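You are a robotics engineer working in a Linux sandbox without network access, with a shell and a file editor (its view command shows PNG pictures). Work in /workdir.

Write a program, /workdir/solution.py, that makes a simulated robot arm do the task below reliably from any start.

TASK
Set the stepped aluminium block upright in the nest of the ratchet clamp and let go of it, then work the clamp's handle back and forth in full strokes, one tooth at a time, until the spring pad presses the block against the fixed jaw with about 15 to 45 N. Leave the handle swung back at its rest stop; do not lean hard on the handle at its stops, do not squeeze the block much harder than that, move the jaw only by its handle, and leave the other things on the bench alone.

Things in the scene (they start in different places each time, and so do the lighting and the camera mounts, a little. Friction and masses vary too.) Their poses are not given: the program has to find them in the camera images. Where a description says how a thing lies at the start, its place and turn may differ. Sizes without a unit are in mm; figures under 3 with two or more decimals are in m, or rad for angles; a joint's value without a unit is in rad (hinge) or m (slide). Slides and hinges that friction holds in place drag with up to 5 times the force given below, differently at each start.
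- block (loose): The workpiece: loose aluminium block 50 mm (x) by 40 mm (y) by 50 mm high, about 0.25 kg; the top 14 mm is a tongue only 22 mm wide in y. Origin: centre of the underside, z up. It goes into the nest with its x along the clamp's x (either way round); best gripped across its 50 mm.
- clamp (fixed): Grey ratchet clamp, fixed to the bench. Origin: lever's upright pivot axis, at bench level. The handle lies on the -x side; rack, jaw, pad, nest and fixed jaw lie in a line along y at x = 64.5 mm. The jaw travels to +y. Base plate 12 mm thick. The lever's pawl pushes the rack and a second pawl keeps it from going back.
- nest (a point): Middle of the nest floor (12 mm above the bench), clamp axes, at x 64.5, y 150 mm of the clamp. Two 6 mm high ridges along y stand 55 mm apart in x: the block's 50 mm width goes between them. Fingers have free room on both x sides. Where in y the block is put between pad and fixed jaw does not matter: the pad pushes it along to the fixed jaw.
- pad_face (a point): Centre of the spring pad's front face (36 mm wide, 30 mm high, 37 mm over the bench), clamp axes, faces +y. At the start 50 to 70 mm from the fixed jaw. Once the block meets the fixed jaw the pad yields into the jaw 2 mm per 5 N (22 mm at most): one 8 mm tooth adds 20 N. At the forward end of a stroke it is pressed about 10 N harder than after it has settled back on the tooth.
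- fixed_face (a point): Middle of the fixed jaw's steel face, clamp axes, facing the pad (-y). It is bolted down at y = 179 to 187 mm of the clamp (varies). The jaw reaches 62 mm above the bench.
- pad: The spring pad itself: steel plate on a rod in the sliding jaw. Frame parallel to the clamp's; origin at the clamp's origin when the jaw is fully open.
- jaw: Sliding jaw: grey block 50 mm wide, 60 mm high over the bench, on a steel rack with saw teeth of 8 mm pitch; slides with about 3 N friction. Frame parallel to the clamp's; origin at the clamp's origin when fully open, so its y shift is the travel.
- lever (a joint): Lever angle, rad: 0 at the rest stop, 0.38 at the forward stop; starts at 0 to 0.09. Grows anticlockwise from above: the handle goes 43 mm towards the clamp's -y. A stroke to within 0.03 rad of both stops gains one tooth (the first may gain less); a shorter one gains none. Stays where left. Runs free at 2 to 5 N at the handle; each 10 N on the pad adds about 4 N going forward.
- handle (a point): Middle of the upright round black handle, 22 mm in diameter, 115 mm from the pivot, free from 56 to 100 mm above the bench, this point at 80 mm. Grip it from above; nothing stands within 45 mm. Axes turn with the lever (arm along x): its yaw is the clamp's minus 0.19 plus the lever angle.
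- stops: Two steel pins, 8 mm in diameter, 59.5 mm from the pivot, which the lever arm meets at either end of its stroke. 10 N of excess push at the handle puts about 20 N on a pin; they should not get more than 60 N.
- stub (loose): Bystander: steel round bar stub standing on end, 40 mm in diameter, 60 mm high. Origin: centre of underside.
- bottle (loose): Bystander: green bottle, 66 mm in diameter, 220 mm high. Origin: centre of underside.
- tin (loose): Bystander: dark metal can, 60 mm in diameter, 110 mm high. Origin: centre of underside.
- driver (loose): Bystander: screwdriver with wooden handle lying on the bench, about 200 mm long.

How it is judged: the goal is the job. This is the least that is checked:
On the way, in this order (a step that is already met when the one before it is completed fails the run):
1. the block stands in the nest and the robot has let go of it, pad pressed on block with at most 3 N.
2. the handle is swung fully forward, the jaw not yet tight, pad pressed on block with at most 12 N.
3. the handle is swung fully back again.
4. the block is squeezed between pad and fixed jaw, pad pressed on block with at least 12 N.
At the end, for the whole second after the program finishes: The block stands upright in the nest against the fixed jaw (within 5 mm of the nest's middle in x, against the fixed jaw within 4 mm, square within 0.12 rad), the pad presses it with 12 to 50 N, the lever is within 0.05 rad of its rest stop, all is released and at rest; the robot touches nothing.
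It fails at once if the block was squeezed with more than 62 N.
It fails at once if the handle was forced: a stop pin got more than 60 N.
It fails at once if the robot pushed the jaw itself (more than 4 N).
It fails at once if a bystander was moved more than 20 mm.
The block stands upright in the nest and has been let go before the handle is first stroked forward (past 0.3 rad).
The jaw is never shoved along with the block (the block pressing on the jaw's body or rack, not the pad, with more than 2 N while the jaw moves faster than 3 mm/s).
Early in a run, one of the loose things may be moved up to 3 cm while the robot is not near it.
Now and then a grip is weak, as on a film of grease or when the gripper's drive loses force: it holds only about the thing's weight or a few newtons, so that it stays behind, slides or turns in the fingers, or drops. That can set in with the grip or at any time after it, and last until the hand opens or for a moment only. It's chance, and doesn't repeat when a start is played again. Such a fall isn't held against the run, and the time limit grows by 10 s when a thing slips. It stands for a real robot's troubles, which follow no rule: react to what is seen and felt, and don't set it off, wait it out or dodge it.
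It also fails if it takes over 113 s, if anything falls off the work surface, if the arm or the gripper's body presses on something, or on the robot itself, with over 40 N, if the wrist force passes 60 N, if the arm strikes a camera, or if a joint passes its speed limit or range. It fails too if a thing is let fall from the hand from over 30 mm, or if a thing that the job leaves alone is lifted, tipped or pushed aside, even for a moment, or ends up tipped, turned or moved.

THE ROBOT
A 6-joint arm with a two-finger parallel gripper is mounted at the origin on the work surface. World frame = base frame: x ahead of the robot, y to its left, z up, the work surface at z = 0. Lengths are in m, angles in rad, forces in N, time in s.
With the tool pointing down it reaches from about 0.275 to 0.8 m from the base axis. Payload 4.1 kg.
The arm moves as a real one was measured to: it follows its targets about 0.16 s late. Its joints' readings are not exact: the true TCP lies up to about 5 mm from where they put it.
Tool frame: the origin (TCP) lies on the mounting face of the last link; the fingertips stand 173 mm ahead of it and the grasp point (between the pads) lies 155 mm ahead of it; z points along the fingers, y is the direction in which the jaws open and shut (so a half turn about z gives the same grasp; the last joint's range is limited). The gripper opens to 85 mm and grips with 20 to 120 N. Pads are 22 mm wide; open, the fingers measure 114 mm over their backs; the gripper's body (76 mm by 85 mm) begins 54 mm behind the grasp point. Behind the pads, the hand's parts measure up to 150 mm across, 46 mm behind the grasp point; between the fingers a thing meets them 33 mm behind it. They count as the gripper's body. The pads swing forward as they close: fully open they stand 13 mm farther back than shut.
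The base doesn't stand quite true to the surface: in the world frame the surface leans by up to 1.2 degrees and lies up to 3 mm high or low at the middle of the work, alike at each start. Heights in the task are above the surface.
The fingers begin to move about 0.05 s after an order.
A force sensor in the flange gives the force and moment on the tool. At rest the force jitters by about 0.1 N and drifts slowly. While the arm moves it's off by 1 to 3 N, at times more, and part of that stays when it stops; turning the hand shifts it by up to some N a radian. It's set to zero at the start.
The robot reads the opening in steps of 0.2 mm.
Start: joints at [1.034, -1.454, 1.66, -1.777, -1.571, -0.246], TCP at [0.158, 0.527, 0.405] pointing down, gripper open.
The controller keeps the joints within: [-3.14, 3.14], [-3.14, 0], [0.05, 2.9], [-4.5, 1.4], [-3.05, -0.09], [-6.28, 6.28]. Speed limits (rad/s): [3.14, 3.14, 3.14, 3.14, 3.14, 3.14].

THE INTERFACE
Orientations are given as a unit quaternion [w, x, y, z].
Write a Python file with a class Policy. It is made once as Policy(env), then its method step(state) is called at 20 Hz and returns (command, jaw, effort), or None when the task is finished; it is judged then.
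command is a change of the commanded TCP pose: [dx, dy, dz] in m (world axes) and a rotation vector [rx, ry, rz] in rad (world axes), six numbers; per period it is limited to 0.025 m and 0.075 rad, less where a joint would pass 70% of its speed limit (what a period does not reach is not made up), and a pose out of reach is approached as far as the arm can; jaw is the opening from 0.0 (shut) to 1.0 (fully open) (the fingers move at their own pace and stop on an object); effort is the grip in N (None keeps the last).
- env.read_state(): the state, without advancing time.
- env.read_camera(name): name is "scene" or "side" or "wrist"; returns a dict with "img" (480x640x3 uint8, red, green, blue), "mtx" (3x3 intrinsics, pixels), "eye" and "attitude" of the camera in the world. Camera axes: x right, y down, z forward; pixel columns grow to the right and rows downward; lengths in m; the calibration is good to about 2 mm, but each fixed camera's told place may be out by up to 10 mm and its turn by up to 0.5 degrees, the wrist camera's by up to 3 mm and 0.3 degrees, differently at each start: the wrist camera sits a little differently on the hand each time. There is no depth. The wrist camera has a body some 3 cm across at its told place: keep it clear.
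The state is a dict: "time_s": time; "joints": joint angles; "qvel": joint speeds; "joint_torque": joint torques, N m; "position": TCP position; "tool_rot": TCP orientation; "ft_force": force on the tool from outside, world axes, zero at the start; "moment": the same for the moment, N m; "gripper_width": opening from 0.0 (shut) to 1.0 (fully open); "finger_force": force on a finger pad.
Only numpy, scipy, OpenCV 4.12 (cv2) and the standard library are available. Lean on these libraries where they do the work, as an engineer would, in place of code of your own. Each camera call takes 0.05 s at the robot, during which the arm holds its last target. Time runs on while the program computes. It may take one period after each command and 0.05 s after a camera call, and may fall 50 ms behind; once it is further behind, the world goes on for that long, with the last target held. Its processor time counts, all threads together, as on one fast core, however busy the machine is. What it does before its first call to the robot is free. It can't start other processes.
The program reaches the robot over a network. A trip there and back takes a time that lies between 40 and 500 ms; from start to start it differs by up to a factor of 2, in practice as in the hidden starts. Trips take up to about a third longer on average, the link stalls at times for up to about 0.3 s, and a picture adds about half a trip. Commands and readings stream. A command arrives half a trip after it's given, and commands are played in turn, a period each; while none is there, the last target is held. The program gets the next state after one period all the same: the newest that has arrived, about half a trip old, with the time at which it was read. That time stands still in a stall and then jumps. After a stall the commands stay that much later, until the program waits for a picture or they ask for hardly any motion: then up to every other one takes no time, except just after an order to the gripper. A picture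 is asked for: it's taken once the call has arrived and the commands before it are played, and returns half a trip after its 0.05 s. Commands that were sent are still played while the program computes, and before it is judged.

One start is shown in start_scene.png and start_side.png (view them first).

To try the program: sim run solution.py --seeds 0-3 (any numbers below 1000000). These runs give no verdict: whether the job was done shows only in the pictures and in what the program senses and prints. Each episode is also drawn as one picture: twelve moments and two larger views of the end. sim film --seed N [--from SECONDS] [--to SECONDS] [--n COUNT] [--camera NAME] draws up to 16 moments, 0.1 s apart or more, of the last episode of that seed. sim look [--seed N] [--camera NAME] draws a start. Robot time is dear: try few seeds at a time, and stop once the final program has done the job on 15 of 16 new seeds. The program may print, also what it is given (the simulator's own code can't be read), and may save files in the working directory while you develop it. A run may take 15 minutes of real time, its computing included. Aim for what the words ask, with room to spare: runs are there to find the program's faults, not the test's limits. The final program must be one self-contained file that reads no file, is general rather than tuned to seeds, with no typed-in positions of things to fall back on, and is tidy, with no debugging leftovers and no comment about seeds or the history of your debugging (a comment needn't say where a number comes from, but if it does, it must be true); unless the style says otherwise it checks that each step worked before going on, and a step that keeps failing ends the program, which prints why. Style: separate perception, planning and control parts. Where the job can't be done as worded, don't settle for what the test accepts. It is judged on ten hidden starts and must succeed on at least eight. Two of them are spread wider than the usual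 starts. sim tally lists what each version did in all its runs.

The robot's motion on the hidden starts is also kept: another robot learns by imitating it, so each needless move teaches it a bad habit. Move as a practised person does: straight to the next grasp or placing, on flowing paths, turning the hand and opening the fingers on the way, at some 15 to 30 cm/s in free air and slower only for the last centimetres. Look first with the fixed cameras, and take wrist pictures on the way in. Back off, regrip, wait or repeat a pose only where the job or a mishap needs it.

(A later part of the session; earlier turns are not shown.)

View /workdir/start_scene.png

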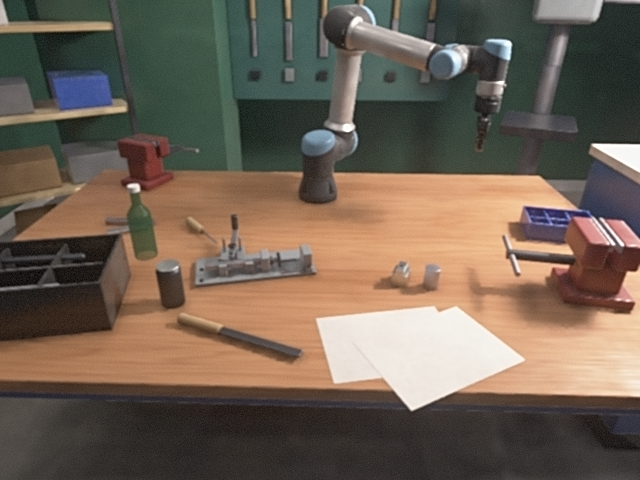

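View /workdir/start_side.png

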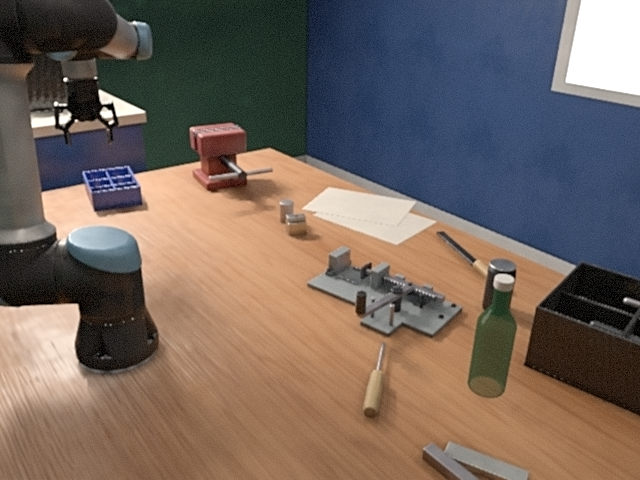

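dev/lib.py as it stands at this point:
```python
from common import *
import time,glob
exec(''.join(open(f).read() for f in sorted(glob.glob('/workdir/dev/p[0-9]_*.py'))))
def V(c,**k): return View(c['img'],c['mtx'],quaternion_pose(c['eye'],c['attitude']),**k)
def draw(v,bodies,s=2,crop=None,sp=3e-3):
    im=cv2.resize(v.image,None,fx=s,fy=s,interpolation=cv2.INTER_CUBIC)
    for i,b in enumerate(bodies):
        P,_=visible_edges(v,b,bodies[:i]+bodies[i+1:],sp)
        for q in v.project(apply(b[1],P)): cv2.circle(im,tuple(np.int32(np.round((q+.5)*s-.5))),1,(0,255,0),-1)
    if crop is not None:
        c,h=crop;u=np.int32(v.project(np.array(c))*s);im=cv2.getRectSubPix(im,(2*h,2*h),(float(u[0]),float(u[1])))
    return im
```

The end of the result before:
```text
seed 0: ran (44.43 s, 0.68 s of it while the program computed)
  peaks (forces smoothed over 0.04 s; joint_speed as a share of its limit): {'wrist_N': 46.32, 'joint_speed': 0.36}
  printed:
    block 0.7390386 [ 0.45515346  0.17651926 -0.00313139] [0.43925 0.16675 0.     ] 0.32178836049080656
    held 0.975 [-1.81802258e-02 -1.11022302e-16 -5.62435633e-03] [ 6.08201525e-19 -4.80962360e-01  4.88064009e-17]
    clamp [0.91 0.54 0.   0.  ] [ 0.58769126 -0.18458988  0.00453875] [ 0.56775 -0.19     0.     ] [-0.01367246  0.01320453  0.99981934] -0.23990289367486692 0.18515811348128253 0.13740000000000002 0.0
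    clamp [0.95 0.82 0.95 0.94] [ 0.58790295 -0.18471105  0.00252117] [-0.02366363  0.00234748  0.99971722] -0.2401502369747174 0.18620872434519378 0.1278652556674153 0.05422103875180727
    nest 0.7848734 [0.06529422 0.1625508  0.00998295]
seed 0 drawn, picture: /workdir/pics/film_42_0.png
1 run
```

```bash
cd /workdir/dev; ls ../data | grep exp; cat > an.py <<'E'
from lib import *
import sys
class U(pickle.Unpickler):
    def find_class(s,m,n): return Clamp if n=='Clamp' else super().find_class(m,n)
pics,log,c=U(open('../data/exp%s.pkl'%sys.argv[1],'rb')).load()
save('a',grid([p[1] for p in pics[3:] if p[0]=='wrist'],3))
for k,(st,T,jaw,tag,ang) in enumerate(log):
    A=quaternion_pose(st['position'],st['tool_rot']);g=apply(np.linalg.inv(c.frame)@A,GRASP_DEPTH*UP)
    a=np.arctan2(-g[1],-g[0])+.19
    f=st['ft_force']@(c.lever_frame(a) if ang==ang else c.frame)[:3,:3]
    if tag in('close','open','closeh') or (k%2==0 and tag in('place','stroke','end')) or k%6==0:
        print('%s %.2f z%.1f cmd%.3f a%.3f f %.1f %.1f %.1f w%.1f ff%.0f'%(tag[:6],st['time_s'],g[2]*1e3,ang,a,*f,st['gripper_width']*85,st['finger_force']))
E
python3 an.py 0
```

View /workdir/pics/a.png

View /workdir/pics/film_42_0.png

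```text
exp0.pkl
tobloc 0.00 z259.0 cmdnan a-0.603 f 0.0 0.0 0.0 w84.9 ff0
tobloc 1.77 z258.8 cmdnan a-0.603 f -0.3 0.7 -0.5 w75.1 ff0
tobloc 2.06 z250.1 cmdnan a-0.607 f -1.1 0.9 0.2 w68.0 ff0
tobloc 2.37 z228.1 cmdnan a-0.619 f -2.1 0.1 -0.7 w68.0 ff0
tobloc 2.67 z205.9 cmdnan a-0.634 f -2.6 0.3 -0.4 w68.0 ff0
tobloc 2.97 z184.0 cmdnan a-0.652 f -3.4 0.4 0.9 w68.0 ff0
tobloc 3.27 z162.0 cmdnan a-0.675 f -4.6 -0.9 1.1 w68.0 ff0
tobloc 3.57 z139.4 cmdnan a-0.707 f -5.3 -3.0 0.0 w68.0 ff0
down 4.15 z120.7 cmdnan a-0.741 f -6.4 -1.0 0.3 w68.0 ff0
down 4.46 z109.8 cmdnan a-0.761 f -5.1 -1.9 0.7 w68.0 ff0
down 4.76 z70.9 cmdnan a-0.791 f -6.0 -2.7 0.6 w68.0 ff0
close 4.91 z49.4 cmdnan a-0.791 f -5.4 -2.2 -0.2 w68.0 ff0
close 4.96 z44.0 cmdnan a-0.791 f -6.4 -2.2 -0.0 w68.0 ff0
close 5.00 z40.2 cmdnan a-0.791 f -6.0 -2.5 0.1 w68.0 ff0
close 5.06 z35.8 cmdnan a-0.790 f -5.8 -2.6 -0.2 w68.0 ff0
close 5.11 z32.7 cmdnan a-0.790 f -7.0 -2.6 -0.2 w68.0 ff0
close 5.16 z30.5 cmdnan a-0.790 f -7.2 -3.0 -0.8 w64.6 ff0
close 5.21 z29.1 cmdnan a-0.790 f -6.4 -2.8 0.1 w57.5 ff0
close 5.26 z28.3 cmdnan a-0.790 f -11.5 -8.2 5.5 w50.1 ff5
close 5.31 z28.4 cmdnan a-0.791 f -9.6 -4.6 18.8 w49.2 ff66
close 5.35 z28.4 cmdnan a-0.792 f -9.9 -3.7 19.1 w49.2 ff65
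close 5.41 z28.4 cmdnan a-0.792 f -10.3 -4.0 19.3 w49.2 ff65
close 5.46 z28.4 cmdnan a-0.792 f -10.3 -4.7 19.8 w49.2 ff65
close 5.51 z28.4 cmdnan a-0.792 f -10.3 -4.3 20.1 w49.2 ff65
close 5.55 z28.4 cmdnan a-0.792 f -10.1 -4.5 20.4 w49.2 ff65
carry 5.65 z28.4 cmdnan a-0.792 f -10.6 -4.3 20.5 w49.2 ff65
carry 5.96 z29.5 cmdnan a-0.790 f -6.3 -2.2 -3.9 w49.2 ff63
carry 6.26 z71.2 cmdnan a-0.796 f -7.5 -2.9 -2.8 w49.2 ff63
carry 6.56 z112.5 cmdnan a-0.818 f -7.6 -3.2 -2.7 w49.2 ff63
carry 6.85 z115.9 cmdnan a-0.865 f -4.0 -0.4 -1.5 w49.2 ff63
carry 7.15 z114.7 cmdnan a-0.978 f -2.7 0.7 -1.2 w49.2 ff63
carry 7.46 z113.1 cmdnan a-1.190 f -2.4 1.6 -2.5 w49.2 ff63
place 8.05 z110.5 cmdnan a-1.700 f -0.6 0.8 -3.1 w49.2 ff63
place 8.15 z110.5 cmdnan a-1.708 f -1.0 0.6 -2.6 w49.2 ff63
place 8.25 z110.5 cmdnan a-1.710 f -1.1 -0.0 -2.3 w49.2 ff63
place 8.35 z110.2 cmdnan a-1.717 f -1.8 -1.6 -1.8 w49.2 ff63
place 8.44 z108.7 cmdnan a-1.733 f -1.8 -0.9 -2.2 w49.2 ff63
place 8.54 z104.3 cmdnan a-1.753 f -0.4 0.8 -2.5 w49.2 ff63
place 8.65 z96.2 cmdnan a-1.763 f -0.3 -1.2 -2.7 w49.2 ff63
place 8.75 z86.4 cmdnan a-1.765 f 0.0 0.7 -2.6 w49.2 ff63
place 8.84 z77.3 cmdnan a-1.765 f -1.2 0.2 -2.8 w49.2 ff63
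place 8.94 z67.4 cmdnan a-1.764 f -1.6 -0.8 -2.7 w49.2 ff63
place 9.05 z56.9 cmdnan a-1.763 f -1.4 -0.9 -2.9 w49.2 ff63
place 9.15 z49.4 cmdnan a-1.762 f -0.3 0.3 -2.9 w49.2 ff63
place 9.24 z45.9 cmdnan a-1.761 f -1.0 0.1 -2.8 w49.2 ff63
place 9.35 z44.2 cmdnan a-1.761 f -0.2 0.2 -2.5 w49.2 ff63
place 9.45 z43.4 cmdnan a-1.761 f -0.8 0.1 -2.6 w49.2 ff63
place 9.55 z42.7 cmdnan a-1.761 f -0.6 0.0 -2.7 w49.2 ff63
place 9.64 z42.2 cmdnan a-1.761 f -0.2 -0.4 -2.6 w49.2 ff63
place 9.75 z41.7 cmdnan a-1.761 f -0.8 -0.7 -2.6 w49.2 ff63
place 9.85 z41.2 cmdnan a-1.761 f -0.4 -0.2 -2.0 w49.2 ff63
place 9.95 z40.6 cmdnan a-1.761 f -0.6 -0.3 -2.0 w49.2 ff63
place 10.04 z40.1 cmdnan a-1.761 f -1.1 -0.3 -2.2 w49.2 ff63
place 10.15 z39.4 cmdnan a-1.761 f -0.6 0.2 -2.4 w49.2 ff63
place 10.25 z39.2 cmdnan a-1.762 f -2.2 -0.3 4.9 w49.2 ff64
place 10.33 z39.1 cmdnan a-1.763 f -2.4 -0.2 8.7 w49.2 ff64
place 10.45 z39.0 cmdnan a-1.764 f -3.7 0.0 14.7 w49.2 ff65
place 10.55 z38.9 cmdnan a-1.765 f -4.2 0.2 18.7 w49.2 ff65
open 10.63 z38.9 cmdnan a-1.765 f -4.3 -0.1 20.0 w49.2 ff65
open 10.70 z38.9 cmdnan a-1.766 f -4.2 0.1 19.9 w49.2 ff66
open 10.74 z38.9 cmdnan a-1.766 f -4.5 -0.2 20.2 w49.2 ff66
open 10.80 z38.9 cmdnan a-1.766 f -4.7 0.0 20.1 w49.2 ff66
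open 10.85 z38.9 cmdnan a-1.766 f -4.8 0.0 20.2 w49.2 ff66
open 10.90 z38.3 cmdnan a-1.764 f -0.4 0.1 -0.1 w53.8 ff0
open 10.95 z37.4 cmdnan a-1.762 f -0.5 0.1 -0.5 w60.9 ff0
open 11.00 z37.2 cmdnan a-1.762 f -0.2 0.3 -0.6 w63.6 ff0
open 11.04 z37.1 cmdnan a-1.762 f -0.6 0.2 -0.2 w63.6 ff0
open 11.10 z37.1 cmdnan a-1.762 f -0.5 -0.2 -0.2 w63.6 ff0
tohand 11.35 z37.1 cmdnan a-1.762 f -0.6 0.1 -0.4 w63.6 ff0
tohand 11.65 z52.1 cmdnan a-1.763 f -0.3 0.1 -0.2 w63.6 ff0
tohand 11.94 z87.2 cmdnan a-1.768 f 0.3 0.3 -0.7 w63.6 ff0
tohand 12.25 z110.7 cmdnan a-1.769 f 1.9 1.4 -0.5 w63.6 ff0
tohand 12.55 z128.5 cmdnan a-1.747 f 5.6 0.0 0.5 w63.6 ff0
tohand 12.85 z144.4 cmdnan a-1.693 f 7.9 -3.5 -0.1 w63.6 ff0
tohand 13.15 z161.3 cmdnan a-1.560 f 12.0 -6.2 -0.7 w63.6 ff0
downh 13.45 z181.2 cmdnan a-1.104 f 10.3 -7.8 1.5 w63.6 ff0
downh 14.03 z191.7 cmdnan a-0.513 f 11.2 -8.9 -0.1 w54.3 ff0
downh 14.34 z175.3 cmdnan a-0.189 f 11.7 -9.4 0.7 w42.6 ff0
downh 14.62 z140.3 cmdnan a0.031 f 10.4 -11.4 -0.2 w42.6 ff0
closeh 14.89 z106.0 cmd0.054 a0.053 f 12.4 -9.9 -0.5 w42.6 ff0
closeh 14.94 z100.6 cmd0.054 a0.053 f 12.0 -9.8 -0.4 w42.6 ff0
closeh 14.99 z96.2 cmd0.054 a0.053 f 12.0 -9.3 0.1 w42.6 ff0
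closeh 15.03 z93.1 cmd0.054 a0.054 f 12.4 -9.7 0.2 w42.6 ff0
closeh 15.09 z89.4 cmd0.054 a0.054 f 11.6 -9.0 0.4 w42.6 ff0
closeh 15.14 z87.3 cmd0.054 a0.054 f 11.4 -9.4 -0.2 w38.9 ff0
closeh 15.19 z85.8 cmd0.054 a0.054 f 12.5 -8.8 0.3 w31.8 ff0
closeh 15.24 z84.9 cmd0.054 a0.054 f 12.7 -9.0 0.1 w24.3 ff0
closeh 15.29 z84.8 cmd0.054 a0.056 f 1.5 -8.6 18.7 w20.6 ff63
closeh 15.34 z84.8 cmd0.054 a0.055 f 0.8 -9.4 19.6 w20.6 ff63
closeh 15.38 z84.8 cmd0.054 a0.055 f 0.2 -9.6 20.6 w20.6 ff63
closeh 15.43 z84.8 cmd0.054 a0.055 f -0.2 -9.3 21.3 w20.6 ff63
closeh 15.49 z84.8 cmd0.054 a0.055 f -0.3 -9.4 21.5 w20.6 ff63
closeh 15.54 z84.8 cmd0.054 a0.055 f -0.4 -9.4 21.9 w20.6 ff63
closeh 15.59 z84.8 cmd0.054 a0.056 f -0.8 -9.6 22.2 w20.6 ff63
closeh 15.64 z84.8 cmd0.054 a0.055 f -0.5 -9.5 21.9 w20.6 ff63
stroke 15.74 z84.8 cmd0.084 a0.055 f -0.5 -9.5 22.0 w20.6 ff63
stroke 15.84 z84.8 cmd0.114 a0.055 f -0.6 -9.2 21.8 w20.6 ff63
stroke 15.94 z84.8 cmd0.144 a0.056 f -0.5 -6.8 22.0 w20.6 ff63
stroke 16.04 z84.8 cmd0.174 a0.071 f -0.7 -7.8 22.8 w20.6 ff63
stroke 16.14 z84.8 cmd0.204 a0.096 f -2.3 -5.9 23.2 w20.6 ff63
stroke 16.24 z84.8 cmd0.234 a0.124 f -3.2 -6.6 24.3 w20.6 ff63
stroke 16.33 z84.8 cmd0.264 a0.151 f -4.7 -5.5 25.2 w20.6 ff63
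stroke 16.40 z84.8 cmd0.294 a0.171 f -5.8 -6.1 25.2 w20.6 ff63
stroke 16.54 z84.8 cmd0.324 a0.214 f -6.3 -4.9 25.7 w20.6 ff63
stroke 16.64 z84.8 cmd0.350 a0.238 f -6.8 -4.4 25.9 w20.6 ff63
stroke 16.73 z84.8 cmd0.353 a0.259 f -6.9 -4.6 26.2 w20.6 ff63
stroke 16.83 z84.8 cmd0.356 a0.286 f -7.4 -4.8 26.3 w20.6 ff63
stroke 16.93 z84.9 cmd0.359 a0.313 f -7.5 -5.1 26.1 w20.6 ff63
stroke 17.04 z84.9 cmd0.362 a0.341 f -8.6 -5.2 27.6 w20.6 ff63
stroke 17.14 z84.9 cmd0.365 a0.351 f -8.0 -4.1 26.8 w20.6 ff63
stroke 17.23 z84.9 cmd0.368 a0.356 f -8.2 -5.2 26.5 w20.6 ff63
stroke 17.34 z84.9 cmd0.371 a0.360 f -8.0 -5.0 25.9 w20.6 ff63
stroke 17.44 z84.9 cmd0.374 a0.364 f -8.3 -5.5 25.7 w20.6 ff63
stroke 17.54 z84.9 cmd0.377 a0.367 f -8.3 -5.4 25.9 w20.6 ff63
stroke 17.62 z84.9 cmd0.380 a0.369 f -8.6 -5.2 25.2 w20.6 ff63
stroke 17.74 z84.9 cmd0.383 a0.373 f -9.2 -5.1 25.8 w20.6 ff63
stroke 17.83 z84.9 cmd0.386 a0.376 f -9.0 -4.5 25.7 w20.6 ff63
stroke 17.94 z84.9 cmd0.389 a0.379 f -8.7 -4.6 26.0 w20.6 ff63
stroke 18.04 z84.9 cmd0.392 a0.382 f -8.3 -4.6 26.2 w20.6 ff63
stroke 18.14 z84.9 cmd0.395 a0.385 f -8.5 -4.7 26.5 w20.6 ff63
stroke 18.24 z84.9 cmd0.398 a0.387 f -9.4 -2.3 27.2 w20.6 ff63
stroke 18.34 z84.9 cmd0.400 a0.388 f -9.8 0.6 29.2 w20.6 ff64
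stroke 18.44 z84.8 cmd0.400 a0.389 f -10.5 4.0 31.1 w20.6 ff64
stroke 18.54 z84.8 cmd0.400 a0.390 f -11.2 7.1 33.3 w20.6 ff64
stroke 18.64 z84.8 cmd0.400 a0.390 f -12.5 10.0 35.0 w20.6 ff65
stroke 18.74 z84.8 cmd0.385 a0.391 f -12.5 11.2 35.5 w20.6 ff65
stroke 18.83 z84.8 cmd0.354 a0.391 f -12.7 11.8 35.6 w20.6 ff65
stroke 18.94 z84.8 cmd0.324 a0.391 f -12.3 11.3 35.6 w20.6 ff65
stroke 19.04 z84.9 cmd0.294 a0.388 f -10.1 1.4 29.1 w20.6 ff64
stroke 19.13 z84.9 cmd0.264 a0.381 f -6.8 -12.5 21.3 w20.6 ff63
stroke 19.24 z84.9 cmd0.234 a0.354 f -8.2 -11.5 23.3 w20.6 ff63
stroke 19.34 z84.9 cmd0.204 a0.325 f -7.4 -12.7 21.8 w20.6 ff63
stroke 19.44 z84.9 cmd0.174 a0.295 f -6.6 -12.2 22.7 w20.6 ff63
stroke 19.54 z84.9 cmd0.144 a0.265 f -5.7 -12.8 23.6 w20.6 ff63
stroke 19.64 z84.9 cmd0.114 a0.234 f -6.0 -11.8 23.5 w20.6 ff63
stroke 19.74 z84.8 cmd0.084 a0.204 f -5.7 -12.9 23.3 w20.6 ff63
stroke 19.84 z84.8 cmd0.054 a0.173 f -4.8 -12.8 22.3 w20.6 ff63
stroke 19.93 z84.8 cmd0.030 a0.146 f -4.1 -12.9 22.6 w20.6 ff63
stroke 20.04 z84.8 cmd0.027 a0.113 f -3.7 -13.1 22.7 w20.6 ff63
stroke 20.13 z84.8 cmd0.024 a0.085 f -2.2 -13.4 22.3 w20.6 ff63
stroke 20.24 z84.8 cmd0.021 a0.055 f -1.8 -13.4 21.4 w20.6 ff63
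stroke 20.34 z84.8 cmd0.018 a0.039 f -0.3 -13.4 21.3 w20.6 ff63
stroke 20.44 z84.8 cmd0.015 a0.032 f 0.0 -12.6 21.1 w20.6 ff63
stroke 20.54 z84.8 cmd0.012 a0.027 f 0.3 -12.9 21.2 w20.6 ff63
stroke 20.64 z84.8 cmd0.009 a0.024 f 0.7 -13.0 20.7 w20.6 ff63
stroke 20.74 z84.8 cmd0.006 a0.021 f -0.0 -12.8 20.5 w20.6 ff63
stroke 20.84 z84.8 cmd0.003 a0.018 f 0.4 -12.9 21.1 w20.6 ff63
stroke 20.94 z84.8 cmd-0.000 a0.015 f 0.1 -13.1 20.6 w20.6 ff63
stroke 21.04 z84.8 cmd-0.003 a0.012 f -0.0 -12.8 20.9 w20.6 ff63
stroke 21.14 z84.8 cmd-0.006 a0.009 f -0.0 -12.5 21.0 w20.6 ff63
stroke 21.24 z84.8 cmd-0.009 a0.006 f 0.4 -12.6 21.1 w20.6 ff63
stroke 21.34 z84.8 cmd-0.012 a0.003 f 0.1 -14.3 21.0 w20.6 ff63
stroke 21.44 z84.8 cmd-0.015 a0.002 f -0.4 -16.8 21.2 w20.6 ff63
stroke 21.53 z84.8 cmd-0.015 a0.001 f -0.9 -19.3 20.9 w20.6 ff63
stroke 21.64 z84.8 cmd-0.015 a0.000 f -0.9 -22.5 20.3 w20.6 ff63
stroke 21.73 z84.8 cmd-0.015 a-0.000 f -1.1 -25.1 20.3 w20.6 ff63
stroke 21.82 z84.8 cmd-0.015 a-0.001 f -0.9 -26.2 20.6 w20.6 ff63
stroke 22.52 z84.8 cmd0.015 a-0.001 f -1.3 -26.9 20.7 w20.6 ff63
stroke 22.62 z84.8 cmd0.045 a-0.001 f -1.0 -26.9 20.8 w20.6 ff63
stroke 22.73 z84.8 cmd0.075 a0.001 f -1.3 -21.9 20.9 w20.6 ff63
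stroke 22.83 z84.8 cmd0.105 a0.006 f 0.5 -3.2 21.5 w20.6 ff63
stroke 22.93 z84.8 cmd0.135 a0.027 f -1.3 -5.1 22.0 w20.6 ff63
stroke 23.02 z84.8 cmd0.165 a0.052 f -1.9 -5.9 22.5 w20.6 ff63
stroke 23.13 z84.8 cmd0.195 a0.084 f -2.1 -5.1 23.6 w20.6 ff63
stroke 23.23 z84.8 cmd0.225 a0.114 f -3.8 -5.3 24.5 w20.6 ff63
stroke 23.33 z84.8 cmd0.255 a0.144 f -4.2 -4.8 24.8 w20.6 ff63
stroke 23.43 z84.8 cmd0.285 a0.174 f -5.0 -5.9 25.7 w20.6 ff63
stroke 23.53 z84.8 cmd0.315 a0.205 f -5.7 -5.6 24.6 w20.6 ff63
stroke 23.62 z84.8 cmd0.345 a0.233 f -5.9 -6.7 25.2 w20.6 ff63
stroke 23.73 z84.8 cmd0.351 a0.266 f -7.1 -6.7 25.8 w20.6 ff63
stroke 23.83 z84.8 cmd0.354 a0.297 f -6.7 -6.0 25.7 w20.6 ff63
stroke 23.93 z84.9 cmd0.357 a0.326 f -7.4 -5.9 25.5 w20.6 ff63
stroke 24.03 z84.9 cmd0.360 a0.345 f -8.0 -6.2 25.2 w20.6 ff63
stroke 24.06 z84.9 cmd0.363 a0.348 f -7.8 -6.0 24.8 w20.6 ff63
stroke 24.06 z84.9 cmd0.366 a0.348 f -7.8 -6.0 24.8 w20.6 ff63
stroke 24.32 z84.9 cmd0.369 a0.360 f -7.7 -4.7 26.7 w20.6 ff63
stroke 24.43 z84.9 cmd0.372 a0.361 f -7.4 -4.8 26.4 w20.6 ff63
stroke 24.53 z84.9 cmd0.375 a0.362 f -8.0 -4.7 26.5 w20.6 ff63
stroke 24.63 z84.9 cmd0.375 a0.364 f -8.2 -4.0 26.2 w20.6 ff63
stroke 24.73 z84.9 cmd0.375 a0.367 f -9.2 -3.9 26.6 w20.6 ff63
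stroke 24.83 z84.9 cmd0.375 a0.370 f -8.8 -3.6 26.5 w20.6 ff63
stroke 24.92 z84.9 cmd0.375 a0.373 f -8.8 -3.8 26.5 w20.6 ff63
stroke 25.03 z84.9 cmd0.345 a0.376 f -8.5 -3.7 26.4 w20.6 ff63
stroke 25.12 z84.9 cmd0.315 a0.377 f -8.6 -4.0 26.5 w20.6 ff63
stroke 25.23 z84.9 cmd0.285 a0.377 f -8.4 -4.4 26.3 w20.6 ff63
stroke 25.33 z84.9 cmd0.255 a0.371 f -7.2 -11.4 22.1 w20.6 ff63
stroke 25.43 z84.9 cmd0.225 a0.352 f -7.0 -11.7 22.3 w20.6 ff63
stroke 25.53 z84.9 cmd0.195 a0.322 f -6.9 -12.7 23.2 w20.6 ff63
stroke 25.63 z84.9 cmd0.165 a0.293 f -6.6 -12.9 23.2 w20.6 ff63
stroke 25.73 z84.9 cmd0.135 a0.263 f -7.0 -12.4 24.1 w20.6 ff63
stroke 25.82 z84.9 cmd0.105 a0.235 f -5.9 -13.1 23.0 w20.6 ff63
stroke 25.93 z84.8 cmd0.075 a0.202 f -4.7 -13.2 23.5 w20.6 ff63
stroke 26.03 z84.8 cmd0.045 a0.172 f -4.2 -13.0 23.6 w20.6 ff63
stroke 26.12 z84.8 cmd0.028 a0.144 f -3.1 -12.7 23.1 w20.6 ff63
stroke 26.23 z84.8 cmd0.025 a0.111 f -3.3 -13.3 22.2 w20.6 ff63
stroke 26.33 z84.8 cmd0.022 a0.081 f -2.0 -13.5 22.2 w20.6 ff63
stroke 26.43 z84.8 cmd0.019 a0.055 f -1.2 -13.8 21.5 w20.6 ff63
stroke 26.52 z84.8 cmd0.016 a0.039 f -1.1 -12.8 21.1 w20.6 ff63
stroke 26.63 z84.8 cmd0.013 a0.031 f -0.7 -13.1 20.6 w20.6 ff63
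stroke 26.73 z84.8 cmd0.010 a0.027 f -0.3 -13.5 20.7 w20.6 ff63
stroke 26.83 z84.8 cmd0.007 a0.023 f -0.3 -13.4 21.0 w20.6 ff63
stroke 26.92 z84.8 cmd0.004 a0.021 f -0.1 -13.3 20.6 w20.6 ff63
stroke 26.92 z84.8 cmd0.001 a0.021 f -0.1 -13.3 20.6 w20.6 ff63
stroke 27.12 z84.8 cmd-0.002 a0.014 f 0.2 -13.0 20.3 w20.6 ff63
stroke 27.23 z84.8 cmd-0.005 a0.012 f 0.1 -12.7 20.3 w20.6 ff63
stroke 27.33 z84.8 cmd-0.008 a0.011 f 0.3 -12.5 20.2 w20.6 ff63
stroke 27.43 z84.8 cmd-0.011 a0.008 f 0.7 -12.6 20.8 w20.6 ff63
stroke 27.53 z84.8 cmd-0.014 a0.006 f 0.5 -12.5 21.0 w20.6 ff63
stroke 27.63 z84.8 cmd-0.017 a0.003 f 0.0 -14.0 20.7 w20.6 ff63
stroke 27.73 z84.8 cmd-0.020 a0.002 f -0.2 -17.1 20.5 w20.6 ff63
stroke 27.83 z84.8 cmd-0.020 a0.001 f -1.0 -20.1 20.4 w20.6 ff63
stroke 27.93 z84.8 cmd-0.020 a0.000 f -1.2 -23.5 20.8 w20.6 ff63
stroke 28.02 z84.8 cmd-0.020 a-0.000 f -1.1 -25.7 20.6 w20.6 ff63
stroke 28.12 z84.8 cmd-0.020 a-0.001 f -1.4 -28.3 20.6 w20.6 ff63
stroke 28.93 z84.8 cmd0.010 a-0.002 f -1.9 -31.8 20.7 w20.6 ff63
stroke 29.03 z84.8 cmd0.040 a-0.002 f -1.8 -32.0 20.9 w20.6 ff63
stroke 29.13 z84.8 cmd0.070 a-0.000 f -1.4 -27.2 21.1 w20.6 ff63
stroke 29.23 z84.8 cmd0.100 a0.004 f -0.3 -11.1 20.9 w20.6 ff63
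stroke 29.33 z84.8 cmd0.130 a0.023 f -0.1 -7.0 22.5 w20.6 ff63
stroke 29.43 z84.8 cmd0.160 a0.051 f -1.1 -7.3 23.1 w20.6 ff63
stroke 29.53 z84.8 cmd0.191 a0.080 f -3.4 -5.9 22.1 w20.6 ff63
stroke 29.63 z84.8 cmd0.221 a0.110 f -3.4 -6.8 22.5 w20.6 ff63
stroke 29.73 z84.8 cmd0.251 a0.140 f -4.3 -6.3 24.2 w20.6 ff63
stroke 29.82 z84.8 cmd0.281 a0.165 f -5.6 -2.9 25.3 w20.6 ff63
stroke 29.93 z84.8 cmd0.311 a0.199 f -5.9 -3.4 26.1 w20.6 ff63
stroke 30.03 z84.8 cmd0.341 a0.229 f -6.5 -3.4 26.7 w20.6 ff63
stroke 30.12 z84.8 cmd0.351 a0.256 f -8.0 -1.9 28.1 w20.6 ff63
stroke 30.15 z84.8 cmd0.354 a0.264 f -8.2 -2.3 28.1 w20.6 ff63
stroke 30.33 z84.8 cmd0.357 a0.317 f -9.0 -1.5 28.6 w20.6 ff64
stroke 30.43 z84.8 cmd0.360 a0.331 f -8.6 -0.0 28.4 w20.6 ff64
stroke 30.53 z84.8 cmd0.363 a0.340 f -8.8 -0.2 29.2 w20.6 ff64
stroke 30.63 z84.8 cmd0.366 a0.347 f -9.4 -0.1 28.7 w20.6 ff64
stroke 30.73 z84.8 cmd0.369 a0.351 f -9.3 0.6 29.0 w20.6 ff64
stroke 30.82 z84.8 cmd0.372 a0.355 f -9.1 0.6 29.4 w20.6 ff64
stroke 30.93 z84.8 cmd0.375 a0.358 f -9.4 0.6 29.5 w20.6 ff64
stroke 31.02 z84.8 cmd0.375 a0.361 f -9.3 0.6 29.0 w20.6 ff64
stroke 31.13 z84.8 cmd0.375 a0.364 f -9.6 0.6 29.4 w20.6 ff64
stroke 31.23 z84.8 cmd0.375 a0.367 f -9.0 1.4 29.2 w20.6 ff64
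stroke 31.33 z84.8 cmd0.375 a0.370 f -9.3 1.1 29.5 w20.6 ff64
stroke 31.43 z84.8 cmd0.345 a0.372 f -9.5 0.8 29.2 w20.6 ff64
stroke 31.53 z84.8 cmd0.315 a0.373 f -9.4 1.1 29.3 w20.6 ff64
stroke 31.63 z84.8 cmd0.285 a0.373 f -9.3 0.0 28.9 w20.6 ff64
stroke 31.73 z84.9 cmd0.255 a0.365 f -7.7 -5.9 25.9 w20.6 ff63
stroke 31.83 z84.9 cmd0.225 a0.342 f -7.6 -6.2 25.4 w20.6 ff63
stroke 31.93 z84.9 cmd0.195 a0.314 f -7.8 -8.3 24.7 w20.6 ff63
stroke 32.02 z84.9 cmd0.165 a0.288 f -6.7 -11.0 24.1 w20.6 ff63
stroke 32.13 z84.9 cmd0.135 a0.257 f -6.2 -12.4 23.6 w20.6 ff63
stroke 32.23 z84.8 cmd0.105 a0.230 f -5.8 -12.5 23.1 w20.6 ff63
stroke 32.33 z84.8 cmd0.075 a0.197 f -5.1 -13.2 22.5 w20.6 ff63
stroke 32.43 z84.8 cmd0.045 a0.167 f -4.3 -13.7 22.6 w20.6 ff63
stroke 32.53 z84.8 cmd0.028 a0.136 f -3.5 -12.9 22.5 w20.6 ff63
stroke 32.62 z84.8 cmd0.025 a0.108 f -3.0 -13.3 22.9 w20.6 ff63
stroke 32.73 z84.8 cmd0.022 a0.078 f -1.8 -12.3 23.2 w20.6 ff63
stroke 32.83 z84.8 cmd0.019 a0.049 f -1.6 -13.3 21.6 w20.6 ff63
stroke 32.93 z84.8 cmd0.016 a0.036 f -0.8 -13.8 21.5 w20.6 ff63
stroke 33.03 z84.8 cmd0.013 a0.030 f -0.7 -13.2 21.4 w20.6 ff63
stroke 33.13 z84.8 cmd0.010 a0.026 f -0.2 -12.5 20.9 w20.6 ff63
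stroke 33.23 z84.8 cmd0.007 a0.023 f 0.2 -12.6 21.1 w20.6 ff63
stroke 33.33 z84.8 cmd0.004 a0.020 f -0.0 -12.7 21.0 w20.6 ff63
stroke 33.43 z84.8 cmd0.001 a0.017 f 0.5 -12.8 21.5 w20.6 ff63
stroke 33.53 z84.8 cmd-0.002 a0.014 f -0.0 -12.9 21.0 w20.6 ff63
stroke 33.63 z84.8 cmd-0.005 a0.011 f 0.2 -12.6 20.5 w20.6 ff63
stroke 33.73 z84.8 cmd-0.008 a0.008 f 0.0 -12.6 20.6 w20.6 ff63
stroke 33.83 z84.8 cmd-0.011 a0.005 f 0.7 -12.7 21.0 w20.6 ff63
stroke 33.93 z84.8 cmd-0.014 a0.003 f -0.1 -15.9 20.8 w20.6 ff63
stroke 34.03 z84.8 cmd-0.015 a0.002 f -0.5 -18.8 20.9 w20.6 ff63
stroke 34.13 z84.8 cmd-0.015 a0.001 f -0.5 -21.7 20.7 w20.6 ff63
stroke 34.23 z84.8 cmd-0.015 a0.000 f -0.5 -24.4 20.8 w20.6 ff63
stroke 34.33 z84.8 cmd-0.015 a-0.000 f -1.0 -26.5 20.6 w20.6 ff63
stroke 34.43 z84.8 cmd-0.000 a-0.001 f -1.0 -27.1 20.9 w20.6 ff63
stroke 35.13 z84.8 cmd0.030 a-0.001 f -0.8 -27.3 20.8 w20.6 ff63
stroke 35.23 z84.8 cmd0.060 a-0.001 f -0.8 -27.1 21.2 w20.6 ff63
stroke 35.33 z84.8 cmd0.090 a0.003 f -0.4 -15.5 21.4 w20.6 ff63
stroke 35.42 z84.8 cmd0.120 a0.013 f 0.6 -8.1 21.2 w20.6 ff63
stroke 35.53 z84.8 cmd0.150 a0.042 f -0.8 -8.0 22.7 w20.6 ff63
stroke 35.62 z84.8 cmd0.180 a0.069 f -1.4 -6.8 23.5 w20.6 ff63
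stroke 35.73 z84.8 cmd0.210 a0.102 f -3.4 -6.2 24.2 w20.6 ff63
stroke 35.83 z84.8 cmd0.240 a0.128 f -4.7 0.0 25.6 w20.6 ff63
stroke 35.93 z84.8 cmd0.270 a0.156 f -5.4 0.2 26.8 w20.6 ff63
stroke 36.03 z84.8 cmd0.300 a0.185 f -5.9 1.2 28.2 w20.6 ff64
stroke 36.12 z84.8 cmd0.330 a0.212 f -6.9 1.7 28.5 w20.6 ff64
stroke 36.23 z84.8 cmd0.350 a0.242 f -7.8 3.0 28.7 w20.6 ff64
stroke 36.33 z84.8 cmd0.353 a0.272 f -8.9 3.0 29.8 w20.6 ff64
stroke 36.43 z84.8 cmd0.356 a0.304 f -10.5 4.2 30.7 w20.6 ff64
stroke 36.53 z84.8 cmd0.359 a0.329 f -9.4 5.3 31.7 w20.6 ff64
stroke 36.63 z84.8 cmd0.362 a0.342 f -10.8 5.6 31.9 w20.6 ff64
stroke 36.73 z84.8 cmd0.365 a0.348 f -10.9 6.0 31.4 w20.6 ff64
stroke 36.83 z84.8 cmd0.368 a0.352 f -10.7 5.8 32.0 w20.6 ff64
stroke 36.93 z84.8 cmd0.371 a0.355 f -10.4 6.6 31.3 w20.6 ff64
stroke 37.03 z84.8 cmd0.374 a0.358 f -10.3 5.6 31.2 w20.6 ff64
stroke 37.12 z84.8 cmd0.375 a0.361 f -10.7 5.9 32.1 w20.6 ff64
stroke 37.23 z84.8 cmd0.375 a0.364 f -10.6 5.5 32.1 w20.6 ff64
stroke 37.33 z84.8 cmd0.375 a0.367 f -10.6 5.3 32.0 w20.6 ff64
stroke 37.42 z84.8 cmd0.375 a0.369 f -10.5 5.7 32.3 w20.6 ff64
stroke 37.53 z84.8 cmd0.360 a0.370 f -10.6 5.6 32.4 w20.6 ff64
stroke 37.62 z84.8 cmd0.330 a0.370 f -10.8 5.2 32.2 w20.6 ff64
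stroke 37.73 z84.8 cmd0.300 a0.370 f -10.9 5.7 32.2 w20.6 ff64
stroke 37.83 z84.8 cmd0.270 a0.366 f -9.0 -0.8 28.3 w20.6 ff63
stroke 37.93 z84.8 cmd0.240 a0.347 f -9.6 -1.8 28.4 w20.6 ff63
stroke 38.03 z84.8 cmd0.210 a0.320 f -9.5 -2.2 27.7 w20.6 ff63
stroke 38.13 z84.9 cmd0.180 a0.292 f -7.7 -8.8 24.8 w20.6 ff63
stroke 38.23 z84.9 cmd0.150 a0.269 f -6.3 -13.3 23.3 w20.6 ff63
stroke 38.33 z84.9 cmd0.120 a0.237 f -4.8 -12.3 23.3 w20.6 ff63
stroke 38.43 z84.8 cmd0.090 a0.207 f -4.4 -13.9 23.4 w20.6 ff63
stroke 38.53 z84.8 cmd0.060 a0.177 f -4.5 -12.7 23.5 w20.6 ff63
stroke 38.63 z84.8 cmd0.030 a0.146 f -4.8 -12.7 22.0 w20.6 ff63
stroke 38.73 z84.8 cmd0.027 a0.116 f -3.1 -12.1 22.6 w20.6 ff63
stroke 38.83 z84.8 cmd0.024 a0.086 f -3.0 -12.5 22.7 w20.6 ff63
stroke 38.92 z84.8 cmd0.021 a0.058 f -1.1 -12.6 21.8 w20.6 ff63
stroke 39.03 z84.8 cmd0.018 a0.040 f -0.7 -13.1 21.0 w20.6 ff63
stroke 39.13 z84.8 cmd0.015 a0.032 f -1.1 -12.2 21.1 w20.6 ff63
stroke 39.23 z84.8 cmd0.012 a0.028 f -1.3 -12.6 21.0 w20.6 ff63
stroke 39.33 z84.8 cmd0.009 a0.024 f -0.8 -12.5 21.3 w20.6 ff63
stroke 39.42 z84.8 cmd0.006 a0.021 f -0.3 -12.9 21.2 w20.6 ff63
stroke 39.53 z84.8 cmd0.003 a0.018 f -0.2 -12.8 20.8 w20.6 ff63
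stroke 39.63 z84.8 cmd-0.000 a0.015 f 0.1 -12.4 21.2 w20.6 ff63
stroke 39.73 z84.8 cmd-0.003 a0.012 f 0.2 -12.7 21.3 w20.6 ff63
stroke 39.83 z84.8 cmd-0.006 a0.009 f 0.3 -12.8 21.0 w20.6 ff63
stroke 39.92 z84.8 cmd-0.009 a0.006 f 0.3 -12.4 21.2 w20.6 ff63
stroke 40.03 z84.8 cmd-0.012 a0.003 f 0.1 -14.0 20.3 w20.6 ff63
stroke 40.13 z84.8 cmd-0.015 a0.002 f -0.1 -17.2 20.2 w20.6 ff63
stroke 40.23 z84.8 cmd-0.015 a0.001 f -0.6 -20.0 20.4 w20.6 ff63
stroke 40.33 z84.8 cmd-0.015 a0.000 f -0.4 -23.2 20.2 w20.6 ff63
stroke 40.43 z84.8 cmd-0.015 a-0.000 f -1.0 -25.9 20.9 w20.6 ff63
stroke 40.53 z84.8 cmd-0.015 a-0.001 f -1.1 -26.8 20.8 w20.6 ff63
end 41.21 z84.8 cmd-0.015 a-0.001 f -1.4 -27.2 20.9 w20.6 ff63
end 41.30 z84.8 cmd-0.015 a-0.001 f -1.5 -26.8 20.8 w20.6 ff63
end 41.41 z84.6 cmd-0.015 a-0.004 f 12.1 -7.5 -0.6 w24.3 ff0
end 41.51 z84.1 cmd-0.015 a-0.014 f 12.6 -8.7 -0.1 w38.9 ff0
end 41.61 z84.0 cmd-0.015 a-0.015 f 12.9 -8.7 0.1 w42.6 ff0
end 41.71 z84.0 cmd-0.015 a-0.015 f 12.8 -9.2 -0.2 w42.6 ff0
end 41.81 z84.0 cmd-0.015 a-0.015 f 12.6 -8.7 -0.3 w42.6 ff0
end 41.91 z84.1 cmd-0.015 a-0.015 f 12.8 -8.8 -0.2 w42.6 ff0
end 42.00 z85.6 cmd-0.015 a-0.015 f 13.3 -8.9 -0.8 w42.6 ff0
end 42.10 z92.0 cmd-0.015 a-0.016 f 13.0 -9.1 -1.4 w42.6 ff0
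end 42.21 z105.9 cmd-0.015 a-0.016 f 14.0 -7.2 -0.6 w42.6 ff0
end 42.31 z121.6 cmd-0.015 a-0.017 f 13.9 -9.2 0.0 w42.6 ff0
end 42.41 z136.5 cmd-0.015 a-0.017 f 12.8 -8.8 -0.6 w42.6 ff0
end 42.51 z150.3 cmd-0.015 a-0.026 f 12.3 -9.3 -0.7 w42.6 ff0
end 42.61 z163.1 cmd-0.015 a-0.057 f 12.3 -7.5 0.3 w42.6 ff0
end 42.71 z174.4 cmd-0.015 a-0.127 f 13.3 -6.4 1.1 w42.6 ff0
```

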